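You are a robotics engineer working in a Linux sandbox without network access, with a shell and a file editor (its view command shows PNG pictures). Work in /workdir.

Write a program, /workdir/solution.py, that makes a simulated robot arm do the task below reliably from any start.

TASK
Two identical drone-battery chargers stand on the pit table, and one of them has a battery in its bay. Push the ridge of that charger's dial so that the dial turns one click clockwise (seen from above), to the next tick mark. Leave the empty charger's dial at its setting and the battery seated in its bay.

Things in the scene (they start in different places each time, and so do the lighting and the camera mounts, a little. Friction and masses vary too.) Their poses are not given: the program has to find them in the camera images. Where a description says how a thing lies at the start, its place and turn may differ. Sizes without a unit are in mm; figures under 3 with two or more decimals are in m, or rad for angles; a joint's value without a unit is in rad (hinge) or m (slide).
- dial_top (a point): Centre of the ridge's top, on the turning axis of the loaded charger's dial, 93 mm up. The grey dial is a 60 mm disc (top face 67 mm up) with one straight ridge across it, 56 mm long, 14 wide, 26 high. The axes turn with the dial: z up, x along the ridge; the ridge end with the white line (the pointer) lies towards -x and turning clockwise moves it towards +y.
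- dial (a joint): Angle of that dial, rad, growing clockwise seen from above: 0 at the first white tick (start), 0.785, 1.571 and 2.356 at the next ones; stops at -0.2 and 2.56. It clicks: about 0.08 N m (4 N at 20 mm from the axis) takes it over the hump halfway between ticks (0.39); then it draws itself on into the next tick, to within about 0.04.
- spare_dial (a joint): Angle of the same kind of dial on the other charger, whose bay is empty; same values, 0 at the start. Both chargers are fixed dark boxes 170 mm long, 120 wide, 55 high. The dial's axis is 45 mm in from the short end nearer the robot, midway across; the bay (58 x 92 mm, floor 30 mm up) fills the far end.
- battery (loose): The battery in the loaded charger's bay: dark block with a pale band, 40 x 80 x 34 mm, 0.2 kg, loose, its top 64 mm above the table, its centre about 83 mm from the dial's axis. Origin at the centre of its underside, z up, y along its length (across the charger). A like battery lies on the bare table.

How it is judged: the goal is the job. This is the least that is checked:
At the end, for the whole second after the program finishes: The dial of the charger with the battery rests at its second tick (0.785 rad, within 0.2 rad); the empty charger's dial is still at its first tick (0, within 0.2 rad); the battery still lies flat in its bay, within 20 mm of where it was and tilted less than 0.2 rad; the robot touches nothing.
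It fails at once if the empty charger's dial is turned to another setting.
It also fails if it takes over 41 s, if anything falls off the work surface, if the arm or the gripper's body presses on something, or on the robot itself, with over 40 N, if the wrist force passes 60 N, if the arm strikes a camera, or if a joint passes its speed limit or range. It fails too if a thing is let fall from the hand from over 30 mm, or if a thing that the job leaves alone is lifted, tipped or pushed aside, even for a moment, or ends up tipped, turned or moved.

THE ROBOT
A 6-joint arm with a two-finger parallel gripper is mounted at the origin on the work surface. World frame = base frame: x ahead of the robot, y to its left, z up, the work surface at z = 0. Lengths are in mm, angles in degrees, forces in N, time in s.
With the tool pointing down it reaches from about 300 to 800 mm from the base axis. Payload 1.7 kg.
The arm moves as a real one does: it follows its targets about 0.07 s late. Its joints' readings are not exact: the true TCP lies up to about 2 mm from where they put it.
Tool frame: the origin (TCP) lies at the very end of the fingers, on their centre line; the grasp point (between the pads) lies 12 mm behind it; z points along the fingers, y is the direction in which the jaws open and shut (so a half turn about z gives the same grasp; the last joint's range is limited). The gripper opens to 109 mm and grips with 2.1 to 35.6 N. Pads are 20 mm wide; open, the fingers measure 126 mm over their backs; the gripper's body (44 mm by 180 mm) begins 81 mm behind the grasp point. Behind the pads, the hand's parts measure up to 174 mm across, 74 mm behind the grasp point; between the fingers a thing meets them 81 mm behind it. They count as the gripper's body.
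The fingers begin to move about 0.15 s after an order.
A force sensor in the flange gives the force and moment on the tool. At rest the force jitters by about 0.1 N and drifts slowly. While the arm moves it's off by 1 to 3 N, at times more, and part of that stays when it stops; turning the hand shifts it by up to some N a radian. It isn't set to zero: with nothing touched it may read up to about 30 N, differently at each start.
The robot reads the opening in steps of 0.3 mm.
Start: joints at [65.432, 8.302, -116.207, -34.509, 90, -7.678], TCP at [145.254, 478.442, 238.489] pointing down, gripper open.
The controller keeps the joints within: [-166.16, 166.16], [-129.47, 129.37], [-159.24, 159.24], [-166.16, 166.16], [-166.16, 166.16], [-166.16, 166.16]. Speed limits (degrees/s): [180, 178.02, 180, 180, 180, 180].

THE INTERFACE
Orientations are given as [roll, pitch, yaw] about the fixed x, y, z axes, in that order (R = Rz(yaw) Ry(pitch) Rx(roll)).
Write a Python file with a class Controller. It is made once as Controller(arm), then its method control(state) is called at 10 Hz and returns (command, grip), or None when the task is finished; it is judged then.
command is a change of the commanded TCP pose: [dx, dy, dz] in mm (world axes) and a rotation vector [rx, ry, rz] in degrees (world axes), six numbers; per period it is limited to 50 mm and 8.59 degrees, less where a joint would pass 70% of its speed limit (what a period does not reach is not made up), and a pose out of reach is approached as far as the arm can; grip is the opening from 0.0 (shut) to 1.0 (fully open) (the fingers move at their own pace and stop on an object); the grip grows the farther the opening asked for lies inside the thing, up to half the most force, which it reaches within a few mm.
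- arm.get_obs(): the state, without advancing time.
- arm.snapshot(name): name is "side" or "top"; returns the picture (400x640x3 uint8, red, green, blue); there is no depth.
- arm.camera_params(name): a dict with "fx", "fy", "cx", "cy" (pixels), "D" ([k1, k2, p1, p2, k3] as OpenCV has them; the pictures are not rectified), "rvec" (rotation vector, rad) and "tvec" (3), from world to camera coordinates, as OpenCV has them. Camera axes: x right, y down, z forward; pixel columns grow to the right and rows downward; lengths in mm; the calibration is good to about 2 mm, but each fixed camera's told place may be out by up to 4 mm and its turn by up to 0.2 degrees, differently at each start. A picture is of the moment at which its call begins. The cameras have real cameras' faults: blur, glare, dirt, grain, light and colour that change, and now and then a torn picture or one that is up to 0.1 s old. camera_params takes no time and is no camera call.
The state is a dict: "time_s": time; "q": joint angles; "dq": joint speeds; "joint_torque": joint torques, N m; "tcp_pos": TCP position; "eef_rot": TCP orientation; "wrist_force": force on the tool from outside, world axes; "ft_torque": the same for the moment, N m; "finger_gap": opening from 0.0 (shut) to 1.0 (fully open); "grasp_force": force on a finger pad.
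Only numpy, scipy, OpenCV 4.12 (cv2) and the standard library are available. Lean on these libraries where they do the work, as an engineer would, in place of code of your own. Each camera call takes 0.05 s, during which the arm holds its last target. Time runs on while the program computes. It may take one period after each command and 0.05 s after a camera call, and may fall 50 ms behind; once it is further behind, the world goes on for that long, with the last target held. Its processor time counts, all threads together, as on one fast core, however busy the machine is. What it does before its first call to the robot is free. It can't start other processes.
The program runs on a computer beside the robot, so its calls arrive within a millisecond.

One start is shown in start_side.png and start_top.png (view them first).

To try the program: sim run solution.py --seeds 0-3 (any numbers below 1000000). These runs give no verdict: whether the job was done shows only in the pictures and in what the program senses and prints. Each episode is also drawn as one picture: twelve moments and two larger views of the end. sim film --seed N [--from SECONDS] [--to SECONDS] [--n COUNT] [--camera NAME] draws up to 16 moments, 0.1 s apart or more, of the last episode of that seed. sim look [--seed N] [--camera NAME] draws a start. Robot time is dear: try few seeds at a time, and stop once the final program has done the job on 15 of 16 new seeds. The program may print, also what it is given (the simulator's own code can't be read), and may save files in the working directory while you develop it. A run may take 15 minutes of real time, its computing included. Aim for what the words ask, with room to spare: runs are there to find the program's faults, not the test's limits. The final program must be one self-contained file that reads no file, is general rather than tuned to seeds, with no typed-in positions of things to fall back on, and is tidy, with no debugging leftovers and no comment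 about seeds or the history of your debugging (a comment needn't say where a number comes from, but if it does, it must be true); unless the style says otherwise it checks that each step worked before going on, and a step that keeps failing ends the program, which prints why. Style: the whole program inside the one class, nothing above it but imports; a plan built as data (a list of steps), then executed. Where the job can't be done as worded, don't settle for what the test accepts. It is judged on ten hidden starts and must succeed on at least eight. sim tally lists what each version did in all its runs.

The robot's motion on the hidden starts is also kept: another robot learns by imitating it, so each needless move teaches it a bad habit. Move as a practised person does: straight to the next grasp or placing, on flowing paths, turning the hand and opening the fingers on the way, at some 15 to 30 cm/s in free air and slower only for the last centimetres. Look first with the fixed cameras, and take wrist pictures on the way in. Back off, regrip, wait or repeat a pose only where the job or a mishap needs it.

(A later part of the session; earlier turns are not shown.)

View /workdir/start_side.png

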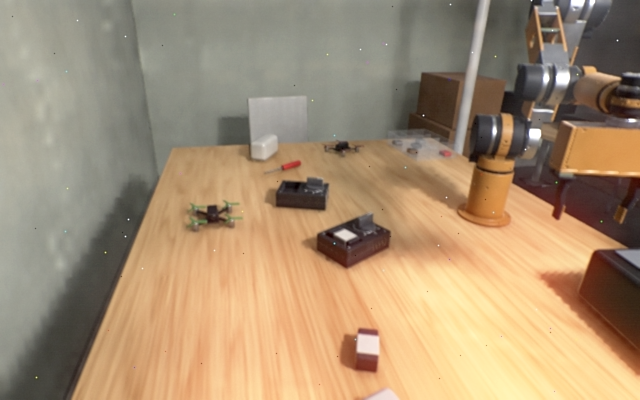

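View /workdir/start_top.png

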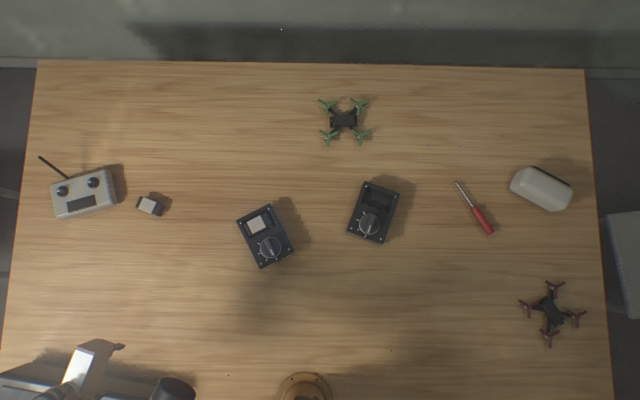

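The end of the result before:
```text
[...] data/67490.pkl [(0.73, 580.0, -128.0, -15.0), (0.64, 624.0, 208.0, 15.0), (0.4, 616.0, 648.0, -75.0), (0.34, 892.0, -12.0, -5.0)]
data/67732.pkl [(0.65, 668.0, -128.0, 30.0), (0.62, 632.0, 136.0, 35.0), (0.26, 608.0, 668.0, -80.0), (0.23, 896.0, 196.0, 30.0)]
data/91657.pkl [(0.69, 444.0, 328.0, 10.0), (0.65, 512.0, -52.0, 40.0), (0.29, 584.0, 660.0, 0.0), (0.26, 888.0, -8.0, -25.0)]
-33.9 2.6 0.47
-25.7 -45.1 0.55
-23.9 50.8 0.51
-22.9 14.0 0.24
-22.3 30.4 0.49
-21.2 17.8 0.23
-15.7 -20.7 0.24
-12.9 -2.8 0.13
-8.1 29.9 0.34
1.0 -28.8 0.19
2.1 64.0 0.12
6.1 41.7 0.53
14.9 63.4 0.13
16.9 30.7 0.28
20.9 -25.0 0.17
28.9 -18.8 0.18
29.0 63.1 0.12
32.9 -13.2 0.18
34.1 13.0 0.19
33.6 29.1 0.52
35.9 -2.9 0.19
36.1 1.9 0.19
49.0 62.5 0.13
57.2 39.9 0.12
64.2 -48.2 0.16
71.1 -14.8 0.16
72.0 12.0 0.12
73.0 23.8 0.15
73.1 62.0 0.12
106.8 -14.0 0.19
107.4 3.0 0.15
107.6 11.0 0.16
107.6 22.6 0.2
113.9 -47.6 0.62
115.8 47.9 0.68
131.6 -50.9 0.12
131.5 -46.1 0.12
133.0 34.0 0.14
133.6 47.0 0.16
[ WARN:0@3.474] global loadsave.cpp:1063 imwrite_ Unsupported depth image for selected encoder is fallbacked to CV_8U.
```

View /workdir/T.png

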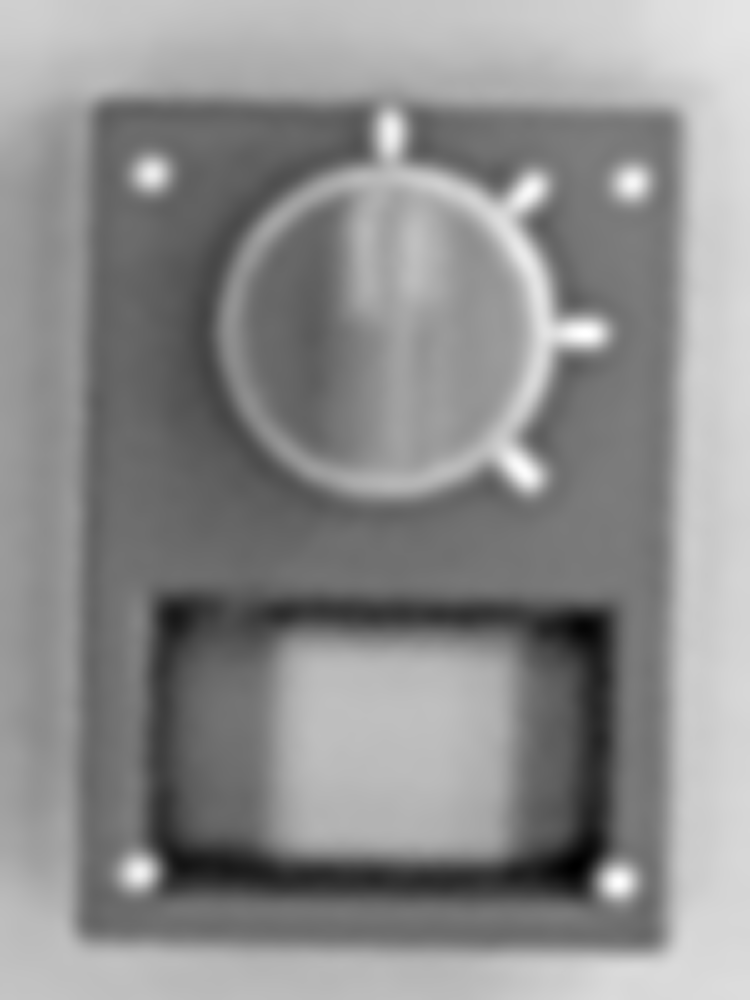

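```bash
cd /workdir; cat > v4.py <<'E'
exec(open('v3.py').read().split('S=4.')[0])
regs={'reddrone':(240,-760,20),'case':(640,-740,40),'remote':(620,700,40),'base':(20,0,10)}
for n,(x,y,z) in regs.items():
    ref=None;o=[]
    for f in fs[1:]:
        d=pickle.load(open(f,'rb'));im=np.log(np.median(d['im']['top'][:3],0)[...,0]+10).astype(np.float32)
        X,Y=np.meshgrid(np.arange(x-(130 if n!='base' else 10),x+(130 if n!='base' else 80),1.),np.arange(y-130,y+130,1.),indexing='ij')
        r=cv2.remap(im,proj(d['cam']['top'],np.dstack([X,Y,X*0+z])),None,cv2.INTER_CUBIC)
        r=cv2.GaussianBlur(r,(0,0),2);r=np.hypot(*np.gradient(r))
        if ref is None: ref=r[16:-16,16:-16]
        m=cv2.matchTemplate(r,ref,cv2.TM_CCOEFF_NORMED);i,j=np.unravel_index(m.argmax(),m.shape);o.append((i,j,m.max()))
    o=np.array(o);print(n);print((o-[*np.median(o,0)[:2],0]).round(1).T)
E
python3 v4.py
cat > geo.py <<'E'
import numpy as np
# quasi-static ridge vs rectangular fingertip; frame u=towards pointer, v=clockwise side
e=np.linspace(0,1,57);ridge=np.vstack([np.c_[28*e,-7+0*e],np.c_[28+0*e,-7+14*e]])
def run(p0,p1,err,hw=8,hl=10):
    th=0;minlev=99
    for t in np.linspace(0,1,70):
        p=p0+(p1-p0)*t+err
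        while True:
            c,s=np.cos(th),np.sin(th);q=ridge@np.array([[c,s],[-s,c]])-p
            k=(abs(q[:,0])<hw)&(abs(q[:,1])<hl)
            if not k.any():break
            if t==0:return False
            if th<.35 and ridge[k,0].mean()<8:return False
            th+=.01
            if th>1.12:return False
    return th>.45
res=[]
for u0 in(22,24,26,28):
  for u1 in(28,30,32,34):
    for v1 in(0,2,4,6):
        p0=np.array([u0,-29.]);p1=np.array([u1,v1*1.])
        R=min(next(r for r in np.arange(4,14,.5) if r>13 or not run(p0,p1,r*np.array([np.cos(a),np.sin(a)]))) for a in np.arange(0,6.28,.52))
        res.append((float(R),u0,u1,v1))
print(sorted(res)[::-1][:14])
E
python3 geo.py
```

```text
reddrone
[[ 2.  -1.   0.   5.   2.  -6.  -2.  -1.   0.  -3.   0.   3.  -2. ]
 [ 1.   4.  -5.  -1.  -1.   0.   1.  -2.  -6.   1.  -3.   1.   8. ]
 [ 1.   0.9  0.9  0.9  0.8  0.9  0.9  1.   0.9  0.9  0.9  0.9  0.8]]
case
[[ 2.  -2.   0.   6.   2.  -6.  -3.  -1.   1.  -3.   0.   4.  -4. ]
 [ 0.   2.  -4.  -2.  -1.   0.   1.  -2.  -5.   1.  -3.   1.   8. ]
 [ 1.   0.9  0.9  0.9  0.9  1.   0.9  1.   0.9  0.9  1.   0.9  0.9]]
remote
[[ 3.   0.  -6.   3.   0.  -2.   0.   0.  -2.  -1.  -5.   4.  -6. ]
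 [ 3.   2.  -1.   2.   3.  -2.   0.  -1.  -2.   0.  -2.   1.   8. ]
 [ 1.   0.8  0.7  0.6  0.8  0.7  0.8  0.9  0.7  0.7  0.9  0.7  0.8]]
base
[[ 3.   2.  -2.   4.   1.  -2.   1.   0.   0.  -1.  -1.   5.  -2. ]
 [ 1.   2.  -4.  -1.   0.   0.   0.  -2.  -4.   1.  -4.   1.   5. ]
 [ 1.   0.7  0.6  0.7  0.7  0.7  0.8  0.7  0.8  0.7  0.8  0.6  0.7]]
[(7.5, 26, 30, 2), (7.5, 24, 30, 2), (7.5, 22, 32, 6), (7.5, 22, 30, 2), (7.0, 28, 30, 4), (7.0, 28, 30, 2), (7.0, 28, 30, 0), (7.0, 28, 28, 0), (7.0, 26, 30, 4), (7.0, 26, 30, 0), (7.0, 26, 28, 0), (7.0, 24, 32, 6), (7.0, 24, 30, 4), (7.0, 24, 30, 0)]
```

```bash
cd /workdir; cat > solution.py <<'E'
import cv2
import numpy as np
from scipy import ndimage, optimize
from scipy.spatial.transform import Rotation


class Controller:
    """Turns the loaded charger's dial one click clockwise with a push of the shut fingers.

    A charger's pose is (x, y, yaw) of its frame: origin on the dial's axis,
    x towards the bay, z up. Lengths are in mm, angles in rad.
    """

    # The plan: (step, step to go back to if it fails).
    PLAN = [
        ("locate", "locate"),
        ("approach", "withdraw"),
        ("push", "withdraw"),
        ("withdraw", "withdraw"),
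        ("verify", "approach"),
    ]
    TRIES = 3
    DT = 0.1

    # Charger.
    BOX_CENTRE, BOX_HALF_LENGTH, BOX_HALF_WIDTH, DECK_Z = 40.0, 85.0, 60.0, 55.0
    SCREWS = [(-30, -48), (-30, 48), (110, -48), (110, 48)]
    TICK_RADIUS, CLICK = 39.5, np.pi / 4
    RIDGE_HALF_WIDTH, RIDGE_Z = 7.0, 93.0
    BATTERY_X, BATTERY_Z = 83.0, 64.0

    # Vision.
    CELL = 4.0                # grid of the table search
    MIN_MARKS = 0.35          # least score of the screws and ticks of a real charger
    MIN_BAND = 0.25           # least lead in log brightness of the loaded bay
    TOP_ERROR = 3.0           # spread of a position seen by the top camera
    SIDE_ERROR_PX = 1.2       # spread of a position in the side picture

    # Motion.
    GRIP = 0.01               # fingers together, not squeezing each other
    TIP_HALF = 10.0           # from the TCP to the face of the fingers that pushes
    PUSH_Z, CLEAR_Z = 77.0, 150.0
    LEVER = 26.0              # from the dial's axis to the TCP's line of push
    GAP = 14.0                # between fingers and ridge on coming down
    STROKE = 15.0             # travel after the first touch
    FAST, SLOW, ACCEL = 270.0, 25.0, 600.0
    TOUCH_N, JAM_N = 1.2, 15.0

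    def __init__(self, arm):
        self.arm = arm
        ticks = [self.TICK_RADIUS * self.pointing(k * self.CLICK) for k in range(4)]
        self.marks = np.c_[np.vstack([self.SCREWS, ticks]), np.full(8, self.DECK_Z)]
        self.outlines = {a: self.outline_kernel(a) for a in np.radians(np.arange(0, 180, 6))}
        self.cameras = {name: arm.camera_params(name) for name in ("top", "side")}
        self.state = arm.get_obs()
        self.target = np.array(self.state["tcp_pos"], float)
        self.attitude = Rotation.from_euler("xyz", self.state["eef_rot"], degrees=True)
        self.grip = self.state["finger_gap"]
        self.loaded = self.spare = None
        self.setting = 0
        self.lever = self.LEVER
        self.run = self.execute()

    def control(self, state):
        self.state = state
        return next(self.run, None)

    # ------------------------------------------------------------------ geometry

    @staticmethod
    def pointing(angle):
        """Direction of the pointer in the charger's frame at a dial angle."""
        return np.array([-np.cos(angle), np.sin(angle)])

    @staticmethod
    def to_world(pose, points):
        """Points (..., 3) of a charger's frame in the world; pose (..., 3) broadcasts."""
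        pose, points = np.asarray(pose, float), np.asarray(points, float)
        c, s = np.cos(pose[..., 2]), np.sin(pose[..., 2])
        x = pose[..., 0] + c * points[..., 0] - s * points[..., 1]
        y = pose[..., 1] + s * points[..., 0] + c * points[..., 1]
        return np.stack([x, y, np.broadcast_to(points[..., 2], x.shape)], -1)

    @staticmethod
    def grid(xs, ys, zs):
        return np.stack(np.meshgrid(xs, ys, zs, indexing="ij"), -1).astype(float)

    def project(self, name, points):
        cam = self.cameras[name]
        matrix = np.array([[cam["fx"], 0, cam["cx"]], [0, cam["fy"], cam["cy"]], [0, 0, 1.0]])
        pixels, _ = cv2.projectPoints(points.reshape(-1, 3), np.array(cam["rvec"], float),
                                      np.array(cam["tvec"], float), matrix, np.array(cam["D"], float))
        return pixels.reshape(points.shape[:-1] + (2,))

    # -------------------------------------------------------------------- vision

    def picture(self, name):
        """Log brightness per colour; the median of three frames drops a torn one."""
        a, b, c = (self.arm.snapshot(name) for _ in range(3))
        median = np.maximum(np.minimum(a, b), np.minimum(np.maximum(a, b), c))
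        return np.log(median.astype(np.float32) + 10)

    @staticmethod
    def sample(image, pixels):
        return ndimage.map_coordinates(image, [pixels[..., 1], pixels[..., 0]], order=1, mode="nearest")

    def seen_from_top(self, image, pose, points):
        return self.sample(image, self.project("top", self.to_world(pose, points)))

    @staticmethod
    def bright_detail(grey):
        return cv2.GaussianBlur(grey, (0, 0), 0.7) - cv2.GaussianBlur(grey, (0, 0), 2.0)

    def outline_kernel(self, yaw):
        """Filter that answers to a dark, charger-sized rectangle on a lighter table."""
        steps = np.arange(-30, 31) * self.CELL
        local = self.to_world((0, 0, -yaw), self.grid(steps, steps, 0)[:, :, 0])
        edge = np.maximum(abs(local[..., 0]) - self.BOX_HALF_LENGTH, abs(local[..., 1]) - self.BOX_HALF_WIDTH)
        outside, inside = abs(edge - 9) < 7, abs(edge + 9) < 7
        return (outside / outside.sum() - inside / inside.sum()).astype(np.float32)

    def dark_boxes(self, red, count=5):
        """Rough (x, y, yaw) of the centres of the most charger-like outlines within reach."""
        table = self.grid(np.arange(150, 920, self.CELL), np.arange(-750, 750, self.CELL), self.DECK_Z)[:, :, 0]
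        plan_view = self.sample(red, self.project("top", table))
        answers = np.array([cv2.filter2D(plan_view, -1, k) for k in self.outlines.values()])
        best = answers.max(0)
        best[abs(np.hypot(table[..., 0], table[..., 1]) - 570) > 290] = -np.inf
        for _ in range(count):
            i, j = np.unravel_index(best.argmax(), best.shape)
            x, y, _ = table[i, j]
            yaw = list(self.outlines)[answers[:, i, j].argmax()]
            if x * np.cos(yaw) + y * np.sin(yaw) < 0:  # the dial's end is the one nearer the robot
                yaw -= np.pi
            yield np.array([x, y, yaw])
            best[np.hypot(table[..., 0] - x, table[..., 1] - y) < 110] = -np.inf

    def fit_marks(self, detail, box):
        """Score (up to 1) and pose of the charger whose screws and ticks fit best near a box."""
        marks = self.marks - (self.BOX_CENTRE, 0, 0)
        face = self.grid(np.arange(-80, 0, 3), np.arange(-52, 53, 3), self.DECK_Z)
        scale = 2 * self.seen_from_top(detail, box, face).std() + 1e-3

        def score(change):
            poses = box + change * (1, 1, np.pi / 180)
            return np.tanh(self.seen_from_top(detail, poses[..., None, :], marks) / scale).mean(-1)

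        shifts = np.arange(-12, 13, 2)
        changes = self.grid(shifts, shifts, np.arange(-8, 9, 2)).reshape(-1, 3)
        start = changes[score(changes).argmax()]
        fit = optimize.minimize(lambda c: -score(c), start, method="Nelder-Mead", options=dict(
            initial_simplex=start + np.eye(4, 3), xatol=0.1, fatol=0.01))
        centre = box + fit.x * (1, 1, np.pi / 180)
        return -fit.fun, np.r_[self.to_world(centre, (-self.BOX_CENTRE, 0, 0))[:2], centre[2]]

    def band_brightness(self, grey, pose):
        """How much brighter the middle of the bay is than the deck and the bay's two ends."""
        along = self.BATTERY_X + np.arange(-12, 13, 3)
        band = self.grid(along, np.arange(-15, 16, 3), self.BATTERY_Z)
        ends = self.grid(along, [-54, -40, -34, 34, 40, 54], self.DECK_Z)
        return np.median(self.seen_from_top(grey, pose, band)) - np.median(self.seen_from_top(grey, pose, ends))

    def side_correction(self, red, poses):
        """Shift (x, y) of the top camera's estimate that the chargers' side outlines call for."""
        corners = self.grid(self.BOX_CENTRE + self.BOX_HALF_LENGTH * np.array([-1, 1]),
                            self.BOX_HALF_WIDTH * np.array([-1, 1]), [0, self.DECK_Z]).reshape(-1, 3)
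        points, normals = [], []
        for pose in poses:
            pixels = self.project("side", self.to_world(pose, corners)).astype(np.float32)
            hull = cv2.convexHull(pixels)[:, 0]
            for a, b in zip(hull, np.roll(hull, -1, 0)):
                length = np.linalg.norm(b - a)
                for along in np.arange(1, length - 1):
                    points.append(a + (b - a) * along / length)
                    normals.append(np.array([b[1] - a[1], a[0] - b[0]]) / length)
        steps = np.arange(-7, 7.1, 0.25)
        shifts = self.grid(steps, steps, 0).reshape(-1, 3)[:, :2]
        shifted = shifts[:, None] + np.array(points)
        smooth = cv2.GaussianBlur(np.exp(red / 2), (0, 0), 0.8)
        contrast = (self.sample(smooth, shifted + normals) - self.sample(smooth, shifted - normals)).mean(1)
        shift = shifts[contrast.argmax()]
        if abs(shift).max() >= steps[-1]:
            print("The side picture shows no matching outlines; using the top camera alone.")
            return np.zeros(2)
        middle = np.r_[np.mean(poses, 0)[:2], self.DECK_Z / 2]
        slope = (self.project("side", middle + np.eye(2, 3)) - self.project("side", middle)).T
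        weights = np.vstack([slope / self.SIDE_ERROR_PX, np.eye(2) / self.TOP_ERROR])
        return np.linalg.lstsq(weights, np.r_[shift / self.SIDE_ERROR_PX, 0, 0], rcond=None)[0]

    def dial_angle(self, detail, pose):
        """Angle of the white pointer line, and how much it stands out."""
        angles = np.arange(-0.3, 2.6, 0.02)
        line = self.pointing(angles).T[:, None] * np.arange(7, 25, 1.5)[:, None]
        line = np.dstack([line, np.full(line.shape[:2], self.RIDGE_Z)])
        brightness = np.percentile(self.seen_from_top(detail, pose, line), 35, axis=1)
        return angles[brightness.argmax()], brightness.max() - np.median(brightness)
E
cat > t.py <<'E'
import pickle,glob,cv2,numpy as np,time
cv2.setNumThreads(1)
from solution import Controller
Controller.execute=lambda s:None
class A:
    def __init__(s,d):s.d=d;s.k=0
    def camera_params(s,n):return s.d['cam'][n]
    def get_obs(s):return s.d['st']
    def snapshot(s,n):s.k+=1;return s.d['im'][n][s.k%3]
np.set_printoptions(precision=2,suppress=True,linewidth=200)
V=[]
for f in sorted(glob.glob('data/*.pkl')):
    d=pickle.load(open(f,'rb'));c=Controller(A(d));t=time.time()
    im=c.picture('top');g=im.mean(2);det=c.bright_detail(g)
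    B=list(c.dark_boxes(im[...,0]));t1=time.time()
    F=sorted([c.fit_marks(det,b) for b in B],key=lambda x:-x[0]);P=[p for s,p in F[:2]];t2=time.time()
    sd=c.picture('side')[...,0];k=c.side_correction(sd,P);t3=time.time()
    print(f,np.array([s for s,p in F]),'band',np.array([c.band_brightness(g,p) for p in P]),'dial',np.array([c.dial_angle(det,p) for p in P]).ravel(),k,c.side_correction(sd,P[:1]),c.side_correction(sd,P[1:]),np.diff([t,t1,t2,t3]))
E
python3 t.py
```

```text
data/114354.pkl [0.93 0.93 0.51 0.39 0.33] band [0.73 0.07] dial [-0.02  0.26  0.04  0.3 ] [ 2.93 -0.85] [ 3.53 -1.29] [ 2.28 -0.67] [0.14 0.03 0.09]
data/119331.pkl [0.86 0.8  0.38 0.3  0.25] band [0.05 0.66] dial [-0.04  0.37  0.    0.21] [-1.49  0.5 ] [-1.14  0.56] [-2.14  0.45] [0.12 0.03 0.09]
data/170804.pkl [0.92 0.92 0.42 0.36 0.33] band [0.13 1.03] dial [-0.02  0.41 -0.06  0.38] [ 0.36 -1.09] [-0.25 -0.92] [ 0.68 -0.93] [0.11 0.03 0.07]
data/239883.pkl [0.92 0.86 0.39 0.37 0.18] band [0.12 0.97] dial [0.   0.37 0.   0.27] [0.67 0.24] [0.32 0.1 ] [1.3  0.08] [0.11 0.02 0.07]
data/248743.pkl [0.93 0.88 0.39 0.32 0.31] band [0.18 1.  ] dial [-0.02  0.36 -0.02  0.35] [0.49 0.84] [0.16 0.78] [0.54 1.  ] [0.12 0.03 0.07]
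data/24982.pkl [0.94 0.92 0.47 0.38 0.18] band [0.95 0.1 ] dial [-0.02  0.36  0.02  0.3 ] [-1.79 -1.04] [-1.1  -0.93] [-2.78 -1.1 ] [0.12 0.02 0.09]
data/32528.pkl [0.91 0.88 0.42 0.26 0.25] band [0.16 1.  ] dial [-0.02  0.34 -0.02  0.36] [1.7 0.6] [1.86 0.21] [1.79 0.8 ] [0.12 0.03 0.07]
data/339352.pkl [0.89 0.87 0.38 0.26 0.19] band [0.19 0.95] dial [-0.04  0.39 -0.06  0.35] [-0.15  0.89] [0.12 0.67] [-0.38  1.38] [0.12 0.03 0.07]
data/369329.pkl [0.92 0.89 0.42 0.32 0.31] band [0.15 0.96] dial [-0.06  0.36  0.04  0.39] [-0.78 -0.69] [-0.14 -0.68] [-1.16 -0.72] [0.12 0.03 0.07]
data/4144.pkl [0.92 0.86 0.5  0.39 0.29] band [0.98 0.1 ] dial [0.   0.34 0.02 0.31] [-0.67 -0.25] [-0.7  -0.49] [-0.65 -0.11] [0.11 0.03 0.07]
data/43877.pkl [0.92 0.91 0.44 0.38 0.33] band [0.09 0.91] dial [0.   0.39 0.   0.35] [0. 0.] [-1.18  0.43] [ 0.82 -0.3 ] [0.12 0.03 0.07]
data/67490.pkl [0.92 0.91 0.42 0.35 0.32] band [1.07 0.11] dial [-0.02  0.38 -0.06  0.41] [ 1.8  -0.43] [ 1.42 -0.51] [1.95 0.05] [0.12 0.03 0.08]
data/67732.pkl [0.92 0.91 0.47 0.46 0.21] band [0.09 1.01] dial [0.   0.37 0.   0.4 ] [-0.69  1.56] [-0.94  1.86] [-0.13  1.26] [0.12 0.03 0.07]
data/91657.pkl [0.87 0.87 0.53 0.43 0.43] band [-0.05  0.94] dial [0.02 0.34 0.02 0.4 ] [ 1.17 -0.41] [ 1.15 -0.48] [ 0.24 -0.26] [0.12 0.02 0.09]
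```

```bash
cd /workdir; python3 - <<'E'
s=open('solution.py').read()
s=s.replace("MIN_MARKS = 0.35 ","MIN_MARKS = 0.62 ")
s=s.replace("TIP_HALF = 10.0           # from the TCP to the face of the fingers that pushes","TIP_HALF = 8.5            # from the TCP to the back of the finger that pushes")
s=s.replace("LEVER = 26.0","LEVER = 28.0")
s+='''
    # -------------------------------------------------------------------- motion

    def command(self, position, attitude):
        turn = (attitude * self.attitude.inv()).as_rotvec(degrees=True)
        change = np.r_[position - self.target, turn]
        self.target, self.attitude = np.array(position), attitude
        return change, self.grip

    def glide(self, handles, attitude, first_speed=0.0, last_speed=0.0, slow_length=0.0):
        """Commands along the Bezier curve from the present target through its handles."""
        t = np.linspace(0, 1, 200)
        curve = interpolate.BPoly(np.array([self.target, *handles])[:, None], [0, 1])(t)
        length = np.r_[0, np.cumsum(np.linalg.norm(np.diff(curve, axis=0), axis=1))]
        braking = np.maximum(length[-1] - slow_length - length, 0)
        speed = np.minimum(np.sqrt(first_speed ** 2 + 2 * self.ACCEL * length),
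                           np.sqrt(last_speed ** 2 + 2 * self.BRAKE * braking)).clip(1, self.FAST)
        time = np.r_[0, np.cumsum(2 * np.diff(length) / (speed[1:] + speed[:-1]))]
        start, turn = self.attitude, (attitude * self.attitude.inv()).as_rotvec()
        for now in np.linspace(0, time[-1], int(np.ceil(time[-1] / self.DT)) + 1)[1:]:
            share = min(now / (0.8 * time[-1]), 1)
            position = np.array([np.interp(now, time, axis) for axis in curve.T])
            yield self.command(position, Rotation.from_rotvec(turn * share ** 2 * (3 - 2 * share)) * start)

    def push_axes(self):
        """World directions along the pointer and across it, towards the second tick."""
        frame, angle = (0, 0, self.loaded[2]), self.setting * self.CLICK
        sense = 1 if self.setting < 1 else -1
        return (self.to_world(frame, np.r_[self.pointing(a), 0]) for a in (angle, angle + sense * np.pi / 2))

    def force(self):
        return np.array(self.state["wrist_force"], float)

    # --------------------------------------------------------------------- steps

    def execute(self):
        """Runs the plan. A step yields commands and returns what went wrong, if anything."""
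        names = [name for name, _ in self.PLAN]
        failures = dict.fromkeys(names, 0)
        index = 0
        while index < len(self.PLAN):
            name, resume = self.PLAN[index]
            fault = yield from getattr(self, name)()
            if fault is None:
                index += 1
                continue
            failures[name] += 1
            print(f"{name}: {fault}")
            if failures[name] == self.TRIES:
                print(f"Giving up: {name} failed {self.TRIES} times.")
                return
            index = names.index(resume)
        print("Done: the dial rests at its second tick and the battery is in its bay.")

    def locate(self):
        """Finds both chargers and tells the loaded one from the empty one."""
        top, side = self.picture("top"), self.picture("side")
        grey = top.mean(2)
        detail = self.bright_detail(grey)
        fits = sorted((self.fit_marks(detail, box) for box in self.dark_boxes(top[..., 0])), key=lambda f: -f[0])
        poses = [pose for score, pose in fits[:2] if score > self.MIN_MARKS]
        bands = [self.band_brightness(grey, pose) for pose in poses]
        if len(poses) < 2 or np.ptp(bands) < self.MIN_BAND:
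            yield self.command(self.target, self.attitude)
            return f"found {len(poses)} chargers, but not one loaded and one empty"
        self.loaded = poses[np.argmax(bands)]
        self.axis = np.r_[self.loaded[:2] + self.side_correction(side[..., 0], poses), self.PUSH_Z]

    def approach(self):
        """Swings down beside the pointer's end of the ridge, shutting the fingers on the way."""
        along, across = self.push_axes()
        up = np.array([0, 0, 1.0])
        beside = self.axis + self.lever * along - (self.RIDGE_HALF_WIDTH + self.TIP_HALF + self.GAP) * across
        halfway = np.r_[(self.target[:2] + beside[:2]) / 2, self.target[2]]
        attitude = Rotation.from_euler("xyz", [np.pi, 0, np.arctan2(-along[1], -along[0])])
        self.grip = self.GRIP
        rest = self.force()
        handles = [halfway, beside + 120 * up, beside + 50 * up, beside]
        for command in self.glide(handles, attitude, last_speed=self.SLOW * 1.5, slow_length=6):
            yield command
            if np.linalg.norm(self.force() - rest) > self.JAM_N:
                return "the hand ran into something"

    def push(self):
        along, across = self.push_axes()
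        for k in range(12):
            slant = 0.25 * along if k > 5 else 0
            yield self.command(self.target + (across + slant) * self.SLOW * self.DT, self.attitude)

    def withdraw(self):
        """Lifts off the ridge and draws the hand back, out of the top camera's view of the dial."""
        _, across = self.push_axes()
        cam = self.cameras["top"]
        eye = -Rotation.from_rotvec(np.ravel(cam["rvec"])).inv().apply(np.ravel(cam["tvec"]))
        sight = self.axis + (eye - self.axis) * 0.3
        away = np.r_[sight[:2] * (1 - 130 / np.linalg.norm(sight[:2])), self.CLEAR_Z]
        lifted = np.r_[self.target[:2] - 8 * across[:2], self.CLEAR_Z]
        yield from self.glide([(self.target + lifted) / 2, lifted, away], self.attitude)
        yield self.command(self.target, self.attitude)

    def verify(self):
        """Reads the dial and looks for the battery in the top picture."""
        grey = self.picture("top").mean(2)
        angle, contrast = self.dial_angle(self.bright_detail(grey), self.loaded)
        print(angle, contrast, self.band_brightness(grey, self.loaded))
        yield from ()
'''
s=s.replace("import ndimage, optimize","import interpolate, ndimage, optimize").replace("FAST, SLOW, ACCEL = 270.0, 25.0, 600.0","FAST, SLOW, ACCEL, BRAKE = 280.0, 25.0, 600.0, 400.0").replace("self.loaded = self.spare = None","self.loaded = self.axis = None")
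open('solution.py','w').write(s)
E
cat > tail.py <<'E'

import pickle,os
_C=Controller
class Controller(_C):
    def control(s,st):
        if not hasattr(s,'log'): s.log=[]
        r=super().control(st)
        g=s.run.gi_yieldfrom
        s.log.append((g.__name__ if g else None,st,s.target.copy()))
        if r is None:
            os.makedirs('logs',exist_ok=True)
            k=int(abs(s.cameras['top']['tvec'][0]*1e4)); print('log',k)
            pickle.dump(dict(log=s.log,loaded=s.loaded,axis=s.axis,cam=s.cameras,top=[s.arm.snapshot('top') for _ in range(3)],side=s.arm.snapshot('side')),open(f'logs/{k}.pkl','wb'))
        return r
E
cat solution.py tail.py > dev.py; sim run dev.py --seeds 0-2
cat > l.py <<'E'
import pickle,sys,numpy as np
np.set_printoptions(precision=1,suppress=True,linewidth=200,floatmode='fixed',sign=' ')
for k in sys.argv[2:]:
    d=pickle.load(open(f'logs/{k}.pkl','rb'));a=d['loaded'][2];M=np.array([[-np.cos(a),-np.sin(a),0],[-np.sin(a),np.cos(a),0],[0,0,1]]);o=d['axis']*[1,1,0];print(k,d['loaded'],d['axis'])
    L=d['log'];i0=[n for n,_,_ in L].index('push');f0=L[i0][1]['wrist_force']
    for n,st,t in L[max(0,i0-int(sys.argv[1])):]:
        print(f"{st['time_s']:.2f}",n,M@(t-o),M@(st['tcp_pos']-o),'F',M@(st['wrist_force']-f0),round(st['finger_gap'],3),round(st['grasp_force'],1))
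E
python3 l.py 99 119331; python3 l.py 4 91657 248743
```

```text
seed 0: ran (7.62 s, 0.28 s of it while the program computed)
  peaks (forces smoothed over 0.04 s; joint_speed as a share of its limit): {'wrist_N': 10.13, 'joint_speed': 0.29}
  printed:
    0.840000000000001 0.2691064 0.6637597
    Done: the dial rests at its second tick and the battery is in its bay.
    log 119331
seed 1: ran (8.1 s, 0.25 s of it while the program computed)
  peaks (forces smoothed over 0.04 s; joint_speed as a share of its limit): {'wrist_N': 9.39, 'joint_speed': 0.28}
  printed:
    0.8000000000000009 0.3904327 0.9430995
    Done: the dial rests at its second tick and the battery is in its bay.
    log 91657
seed 2: ran (7.5 s, 0.25 s of it while the program computed)
  peaks (forces smoothed over 0.04 s; joint_speed as a share of its limit): {'wrist_N': 10.41, 'joint_speed': 0.27}
  printed:
    0.840000000000001 0.30731615 0.99843264
    Done: the dial rests at its second tick and the battery is in its bay.
    log 248743
seed 0 drawn, picture: /workdir/pics/film_17_0.png
seed 1 drawn, picture: /workdir/pics/film_17_1.png
seed 2 drawn, picture: /workdir/pics/film_17_2.png
3 run
119331 [606.7 210.2  -0.5] [ 605.3  210.7   77.0]
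0.00 approach [ 528.2    8.6  237.7] [ 532.1    8.9  237.7] F [ 6.0  4.0 -0.7] 1.0 0.0
0.68 approach [ 520.1    8.0  237.6] [ 531.6    9.0  237.7] F [ 7.2  3.8 -0.7] 1.0 0.0
0.78 approach [ 505.4    6.9  237.5] [ 526.7    9.1  237.5] F [ 8.3  3.8 -0.4] 0.969 0.0
0.88 approach [ 484.8    5.3  237.1] [ 515.7    7.6  237.0] F [ 7.2  4.2 -1.4] 0.844 0.0
0.97 approach [ 458.6    3.3  236.4] [ 498.4    6.2  237.1] F [ 7.4  3.4 -1.2] 0.701 0.0
1.07 approach [ 431.0    1.2  235.2] [ 475.6    4.6  237.0] F [ 7.1  5.1 -0.7] 0.559 0.0
1.18 approach [403.4  -0.9 233.7] [ 448.6    2.6  236.3] F [ 4.5  3.6 -1.0] 0.413 0.0
1.27 approach [375.8  -3.0 231.7] [ 420.7    0.5  235.2] F [ 5.4  3.8 -0.5] 0.268 0.0
1.38 approach [348.2  -5.1 229.3] [393.0  -1.6 233.9] F [ 5.2  5.5 -2.9] 0.125 0.0
1.48 approach [320.7  -7.2 226.5] [365.4  -3.5 233.9] F [ 4.2  4.3 -0.7] 0.026 0.0
1.57 approach [293.3  -9.3 223.2] [338.0  -6.0 231.7] F [ 3.9  4.2 -0.5] 0.011 0.0
1.68 approach [265.9 -11.4 219.3] [311.3  -9.9 226.6] F [ 2.6  2.6 -1.0] 0.011 0.0
1.77 approach [238.6 -13.5 214.8] [284.3 -12.4 222.4] F [ 3.3  4.4 -1.3] 0.011 0.0
1.88 approach [211.5 -15.5 209.6] [257.0 -14.3 218.5] F [ 1.0  3.1 -0.9] 0.011 0.0
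1.98 approach [184.5 -17.6 203.5] [229.9 -16.3 213.9] F [ 0.5  1.7 -0.7] 0.011 0.0
2.08 approach [157.8 -19.6 196.4] [202.9 -18.3 208.4] F [ 1.0  1.9 -1.0] 0.011 0.0
2.17 approach [131.4 -21.6 188.0] [176.1 -20.2 202.1] F [ 2.0  0.9 -0.9] 0.011 0.0
2.27 approach [105.7 -23.6 177.8] [149.5 -22.2 194.6] F [ 0.4  2.3 -0.0] 0.011 0.0
2.38 approach [ 81.0 -25.5 165.4] [123.4 -24.0 185.8] F [ 1.5 -0.2 -0.6] 0.011 0.0
2.48 approach [ 59.2 -27.1 150.2] [ 98.0 -25.8 175.0] F [ 0.9  0.3 -1.1] 0.011 0.0
2.58 approach [ 43.4 -28.3 133.8] [ 74.1 -27.6 161.8] F [ 0.2 -0.7  0.2] 0.011 0.0
2.67 approach [ 34.0 -29.0 117.4] [ 54.2 -29.2 145.8] F [-0.4  0.7 -1.1] 0.011 0.0
2.77 approach [ 29.7 -29.4 103.0] [ 40.7 -30.5 128.7] F [-0.6  0.8 -2.4] 0.011 0.0
2.88 approach [ 28.4 -29.5  91.9] [ 33.5 -31.3 112.5] F [-1.2 -0.2 -1.3] 0.011 0.0
2.98 approach [ 28.1 -29.5  84.8] [ 30.4 -31.4  99.2] F [-0.4  0.0 -1.3] 0.011 0.0
3.08 approach [ 28.0 -29.5  80.7] [ 28.7 -30.5  90.4] F [-0.4  0.7 -0.8] 0.011 0.0
3.17 approach [ 28.0 -29.5  77.0] [ 27.8 -29.7  84.8] F [-0.1 -0.5 -1.3] 0.011 0.0
3.27 push [ 28.0 -27.0  77.0] [ 27.2 -29.2  81.5] F [ 0.0  0.0  0.0] 0.011 0.0
3.38 push [ 28.0 -24.5  77.0] [ 27.4 -29.4  78.1] F [-0.1 -1.2 -1.2] 0.011 0.0
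3.48 push [ 28.0 -22.0  77.0] [ 27.1 -27.5  77.7] F [ 0.4 -0.3 -0.8] 0.011 0.0
3.58 push [ 28.0 -19.5  77.0] [ 26.3 -23.4  79.2] F [-0.1 -0.5 -1.2] 0.011 0.0
3.67 push [ 28.0 -17.0  77.0] [ 27.0 -20.6  78.8] F [ 0.3 -0.5 -1.3] 0.011 0.0
3.77 push [ 28.0 -14.5  77.0] [ 27.4 -18.4  78.2] F [ 0.8 -5.0  1.4] 0.009 2.0
3.88 push [ 28.6 -12.0  77.0] [ 27.7 -16.4  77.7] F [ 3.0 -8.1  3.6] 0.009 3.9
3.98 push [29.2 -9.5 77.0] [ 28.2 -14.1  77.5] F [ 3.8 -8.0  3.8] 0.009 4.1
4.08 push [29.9 -7.0 77.0] [ 28.6 -11.4  77.7] F [-0.4 -2.9 -0.6] 0.009 1.1
4.17 push [30.5 -4.5 77.0] [29.1 -8.2 78.0] F [-0.3 -0.4 -1.0] 0.009 0.0
4.28 push [31.1 -2.0 77.0] [29.8 -5.4 78.1] F [-0.9 -0.3 -0.8] 0.011 0.0
4.38 push [ 31.7   0.5  77.0] [30.7 -3.2 77.8] F [ 0.5 -1.9 -1.3] 0.009 0.6
4.47 withdraw [ 31.8   0.2  80.0] [31.4 -0.9 77.6] F [ 0.1 -2.0 -1.1] 0.009 1.0
4.58 withdraw [31.9 -1.0 88.9] [ 32.3   0.6  77.5] F [-0.0 -1.1 -0.8] 0.009 0.4
4.67 withdraw [ 32.9  -4.8 103.3] [33.5 -0.4 79.0] F [-0.1 -0.4 -2.5] 0.011 0.0
4.78 withdraw [ 37.3 -16.2 119.9] [33.7 -0.6 91.5] F [-0.1 -1.5 -1.6] 0.011 0.0
4.88 withdraw [ 46.3 -37.3 132.9] [ 34.8  -4.6 110.0] F [-0.8  0.2 -1.5] 0.011 0.0
4.97 withdraw [ 57.2 -61.7 140.6] [ 40.5 -18.8 126.7] F [-1.3  0.1 -1.1] 0.011 0.0
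5.08 withdraw [ 68.5 -86.7 145.1] [ 51.2 -42.4 137.3] F [-0.9 -1.1 -2.4] 0.011 0.0
5.17 withdraw [  79.1 -110.0  147.6] [ 62.4 -67.7 144.0] F [-0.7 -2.2 -1.6] 0.011 0.0
5.28 withdraw [  88.2 -129.8  149.0] [ 73.4 -92.4 147.6] F [-0.7 -1.0 -1.5] 0.011 0.0
5.38 withdraw [  95.6 -146.0  149.6] [  83.4 -114.7  149.6] F [ 0.1  0.4 -0.8] 0.011 0.0
5.47 withdraw [ 101.4 -158.6  149.9] [  91.8 -133.3  150.7] F [-0.1 -0.2 -0.8] 0.011 0.0
5.58 withdraw [ 105.6 -167.7  150.0] [  98.6 -148.3  151.1] F [ 0.0 -0.1 -0.6] 0.011 0.0
5.67 withdraw [ 108.0 -172.9  150.0] [ 103.7 -159.7  151.2] F [-1.1  0.1 -0.3] 0.011 0.0
5.78 withdraw [ 109.0 -175.1  150.0] [ 107.0 -167.4  151.4] F [-0.2 -0.4 -0.8] 0.011 0.0
5.88 withdraw [ 109.0 -175.1  150.0] [ 108.7 -172.1  151.2] F [-1.0 -0.1 -0.7] 0.011 0.0
5.97 None [ 109.0 -175.1  150.0] [ 109.2 -173.9  150.9] F [-0.6 -0.3 -0.6] 0.011 0.0
91657 [484.4 -78.0   0.7] [485.6 -78.4  77.0]
3.45 approach [ 27.9 -29.0  92.1] [ 28.8 -21.9 113.4] F [ 0.3 -0.2  1.2] 0.011 0.0
3.55 approach [ 28.0 -29.4  84.8] [ 29.6 -25.9 100.0] F [-0.2 -0.0 -0.6] 0.011 0.0
3.65 approach [ 28.0 -29.5  80.7] [ 29.1 -28.1  90.9] F [ 0.9 -0.1 -0.8] 0.011 0.0
3.75 approach [ 28.0 -29.5  77.0] [ 28.3 -29.4  85.4] F [-0.7 -0.6 -0.4] 0.011 0.0
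3.85 push [ 28.0 -27.0  77.0] [ 27.8 -30.3  82.0] F [ 0.0  0.0  0.0] 0.011 0.0
3.95 push [ 28.0 -24.5  77.0] [ 28.1 -29.6  78.9] F [ 0.8 -0.4 -0.5] 0.011 0.0
4.05 push [ 28.0 -22.0  77.0] [ 29.1 -26.9  77.5] F [ 0.3  0.1  0.2] 0.011 0.0
4.15 push [ 28.0 -19.5  77.0] [ 29.1 -23.6  76.2] F [ 0.3 -0.9  0.3] 0.011 0.0
4.25 push [ 28.0 -17.0  77.0] [ 28.5 -20.7  76.2] F [ 1.0 -0.9 -0.3] 0.011 0.0
4.35 push [ 28.0 -14.5  77.0] [ 28.2 -18.7  77.1] F [ 2.7 -4.8 -2.4] 0.009 2.6
4.45 push [ 28.6 -12.0  77.0] [ 28.4 -16.8  77.6] F [ 4.3 -8.6 -4.7] 0.009 4.0
4.55 push [29.3 -9.5 77.0] [ 28.9 -14.5  77.6] F [ 3.3 -7.6 -3.3] 0.009 3.7
4.65 push [29.9 -7.0 77.0] [ 29.1 -11.5  77.5] F [ 1.3 -3.7 -0.4] 0.009 1.0
4.75 push [30.5 -4.5 77.0] [29.2 -8.2 77.5] F [-0.3 -0.7  0.6] 0.009 0.1
4.85 push [31.1 -2.0 77.0] [29.6 -5.7 77.7] F [ 0.3 -2.9  0.7] 0.009 0.7
4.95 push [ 31.8   0.5  77.0] [30.2 -3.6 78.0] F [ 1.9 -4.0 -0.2] 0.009 1.2
5.05 withdraw [ 31.8   0.2  79.8] [30.9 -1.2 78.1] F [ 1.9 -3.5  0.4] 0.009 1.5
5.15 withdraw [31.8 -0.6 88.1] [ 31.3   0.4  78.9] F [ 2.5 -1.8 -1.0] 0.009 1.4
5.25 withdraw [ 32.5  -0.6 101.9] [ 32.0   1.5  82.2] F [ 2.0 -2.3 -3.1] 0.009 1.5
5.35 withdraw [  36.0    5.3  119.6] [ 32.7   3.0  90.9] F [ 3.1 -2.5 -1.8] 0.009 0.8
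5.45 withdraw [  44.5   22.8  134.5] [  33.4    4.3  106.9] F [ 0.4 -0.8 -1.5] 0.011 0.0
5.55 withdraw [  55.1   45.7  142.7] [  36.9   10.4  127.2] F [-0.7 -2.5  1.3] 0.011 0.0
5.65 withdraw [  64.9   67.1  146.6] [  46.4   29.0  141.3] F [-0.8 -1.4 -1.1] 0.011 0.0
5.75 withdraw [  73.1   85.4  148.5] [  57.0   52.0  148.2] F [-1.2  0.5 -0.3] 0.011 0.0
5.85 withdraw [  79.9  100.5  149.4] [  66.5   73.0  150.9] F [ 0.9 -0.6 -0.1] 0.011 0.0
5.95 withdraw [  85.2  112.2  149.8] [  74.5   90.6  151.7] F [ 1.3  0.7 -0.7] 0.011 0.0
6.05 withdraw [  88.9  120.6  150.0] [  80.8  104.6  152.1] F [ 0.3 -1.5  1.1] 0.011 0.0
6.15 withdraw [  91.1  125.6  150.0] [  85.5  115.1  152.4] F [ 0.2 -0.1  0.2] 0.011 0.0
6.25 withdraw [  92.0  127.5  150.0] [  88.6  122.0  152.5] F [ 0.0  0.4  0.9] 0.011 0.0
6.35 withdraw [  92.0  127.5  150.0] [  90.5  126.0  152.0] F [ 1.3 -0.3 -0.6] 0.011 0.0
6.45 None [  92.0  127.5  150.0] [  91.2  127.3  151.4] F [ 0.4 -0.4  0.1] 0.011 0.0
248743 [495.1  78.7  -0.8] [ 495.6   79.5   77.0]
2.85 approach [ 28.4 -29.5  91.9] [ 32.1 -29.2 114.2] F [ 1.2  0.1 -0.9] 0.011 0.0
2.95 approach [ 28.1 -29.5  84.7] [ 28.8 -29.0 101.0] F [ 0.1 -0.3 -0.6] 0.011 0.0
3.05 approach [ 28.0 -29.5  80.7] [ 28.3 -29.2  91.0] F [-0.2 -0.6 -0.4] 0.011 0.0
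3.15 approach [ 28.0 -29.5  77.0] [ 28.1 -29.1  85.1] F [-0.3  1.1 -0.0] 0.011 0.0
3.25 push [ 28.0 -27.0  77.0] [ 27.7 -28.7  81.7] F [ 0.0  0.0  0.0] 0.011 0.0
3.35 push [ 28.0 -24.5  77.0] [ 28.0 -29.2  78.0] F [-0.7  0.6 -0.4] 0.011 0.0
3.45 push [ 28.0 -22.0  77.0] [ 27.8 -27.8  77.7] F [ 1.1  0.0 -0.8] 0.011 0.0
3.55 push [ 28.0 -19.5  77.0] [ 26.9 -23.6  79.1] F [ 0.1  0.3 -0.1] 0.011 0.0
3.65 push [ 28.0 -17.0  77.0] [ 27.3 -21.1  78.7] F [ 0.9 -4.1  1.7] 0.009 2.0
3.75 push [ 28.0 -14.5  77.0] [ 27.8 -19.2  77.9] F [ 3.0 -8.5  4.9] 0.009 4.1
3.85 push [ 28.6 -12.0  77.0] [ 28.3 -17.1  77.5] F [ 4.5 -8.4  6.0] 0.009 4.5
3.95 push [29.3 -9.5 77.0] [ 28.6 -14.3  77.5] F [ 2.7 -3.0  1.2] 0.009 2.0
4.05 push [29.9 -7.0 77.0] [ 28.7 -11.0  78.0] F [-1.1 -0.6 -1.0] 0.009 0.4
4.15 push [30.5 -4.5 77.0] [29.3 -8.3 78.0] F [ 1.1 -2.6 -0.3] 0.009 0.9
4.25 push [31.1 -2.0 77.0] [30.2 -6.1 77.7] F [ 1.4 -2.6 -0.3] 0.009 1.3
4.35 push [ 31.8   0.5  77.0] [31.1 -3.6 77.5] F [ 1.5 -3.0 -0.6] 0.009 1.6
4.45 withdraw [ 31.8   0.2  79.8] [31.8 -1.0 77.5] F [ 2.4 -2.4 -0.2] 0.009 1.7
4.55 withdraw [31.8 -0.8 87.9] [ 32.5   0.6  77.4] F [ 1.4 -0.8  0.3] 0.009 0.7
4.65 withdraw [ 32.2  -3.6 101.2] [33.4 -0.6 79.5] F [-0.1 -0.6 -1.6] 0.009 0.3
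4.75 withdraw [ 34.4 -11.9 117.9] [34.2 -1.6 89.9] F [ 0.4  0.6 -1.8] 0.011 0.0
4.85 withdraw [ 40.0 -30.1 132.9] [ 34.2  -3.6 106.9] F [ 0.5  1.8 -2.0] 0.011 0.0
4.95 withdraw [ 47.5 -53.6 141.8] [ 36.2 -13.5 125.4] F [ 0.3  1.4 -1.6] 0.011 0.0
5.05 withdraw [ 54.7 -75.5 146.2] [ 42.1 -33.4 139.6] F [ 1.0 -0.0 -0.8] 0.011 0.0
5.15 withdraw [ 60.9 -94.2 148.4] [ 49.5 -56.9 147.6] F [ 0.1 -0.8 -0.9] 0.011 0.0
5.25 withdraw [  66.0 -109.6  149.4] [ 56.5 -78.3 150.7] F [ 0.1  1.5 -0.7] 0.011 0.0
5.35 withdraw [  70.1 -121.6  149.8] [ 62.8 -96.7 151.4] F [ 1.3  0.2 -0.8] 0.011 0.0
5.45 withdraw [  72.9 -130.2  150.0] [  67.9 -111.4  151.5] F [ 0.1 -0.1 -1.3] 0.011 0.0
5.55 withdraw [  74.7 -135.4  150.0] [  71.6 -122.5  151.4] F [ 0.6 -0.1 -0.4] 0.011 0.0
5.65 withdraw [  75.3 -137.2  150.0] [  74.0 -130.3  151.4] F [ 0.8  0.7 -1.0] 0.011 0.0
5.75 withdraw [  75.3 -137.2  150.0] [  75.2 -134.9  151.1] F [-0.2 -0.1 -0.6] 0.011 0.0
5.85 None [  75.3 -137.2  150.0] [  75.5 -136.3  151.0] F [ 0.2 -0.2 -0.1] 0.011 0.0
```

View /workdir/pics/film_17_1.png

```bash
cd /workdir; cat > e.py <<'E'
import pickle,sys,cv2,numpy as np,glob,os
fs=sorted(glob.glob('logs/*.pkl'),key=os.path.getmtime)[-int(sys.argv[1]):]
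L=[]
for f in fs:
    d=pickle.load(open(f,'rb'));c=d['cam']['top'];K=np.array([[c['fx'],0,c['cx']],[0,c['fy'],c['cy']],[0,0,1]])
    x,y=cv2.projectPoints(d['axis'][None],c['rvec'],c['tvec'],K,c['D'])[0].ravel()
    im=cv2.getRectSubPix(np.median(d['top'],0).astype(np.uint8),(120,120),(x,y))[:,:,::-1]
    im=cv2.resize((255*(im/255)**.7).astype(np.uint8),None,fx=4,fy=4,interpolation=cv2.INTER_CUBIC);cv2.putText(im,f,(5,20),0,.6,(0,0,255));L.append(im)
while len(L)%4:L.append(L[0]*0)
cv2.imwrite('T.png',np.vstack([np.hstack(L[i:i+4]) for i in range(0,len(L),4)]))
E
python3 e.py 3
```

View /workdir/T.png

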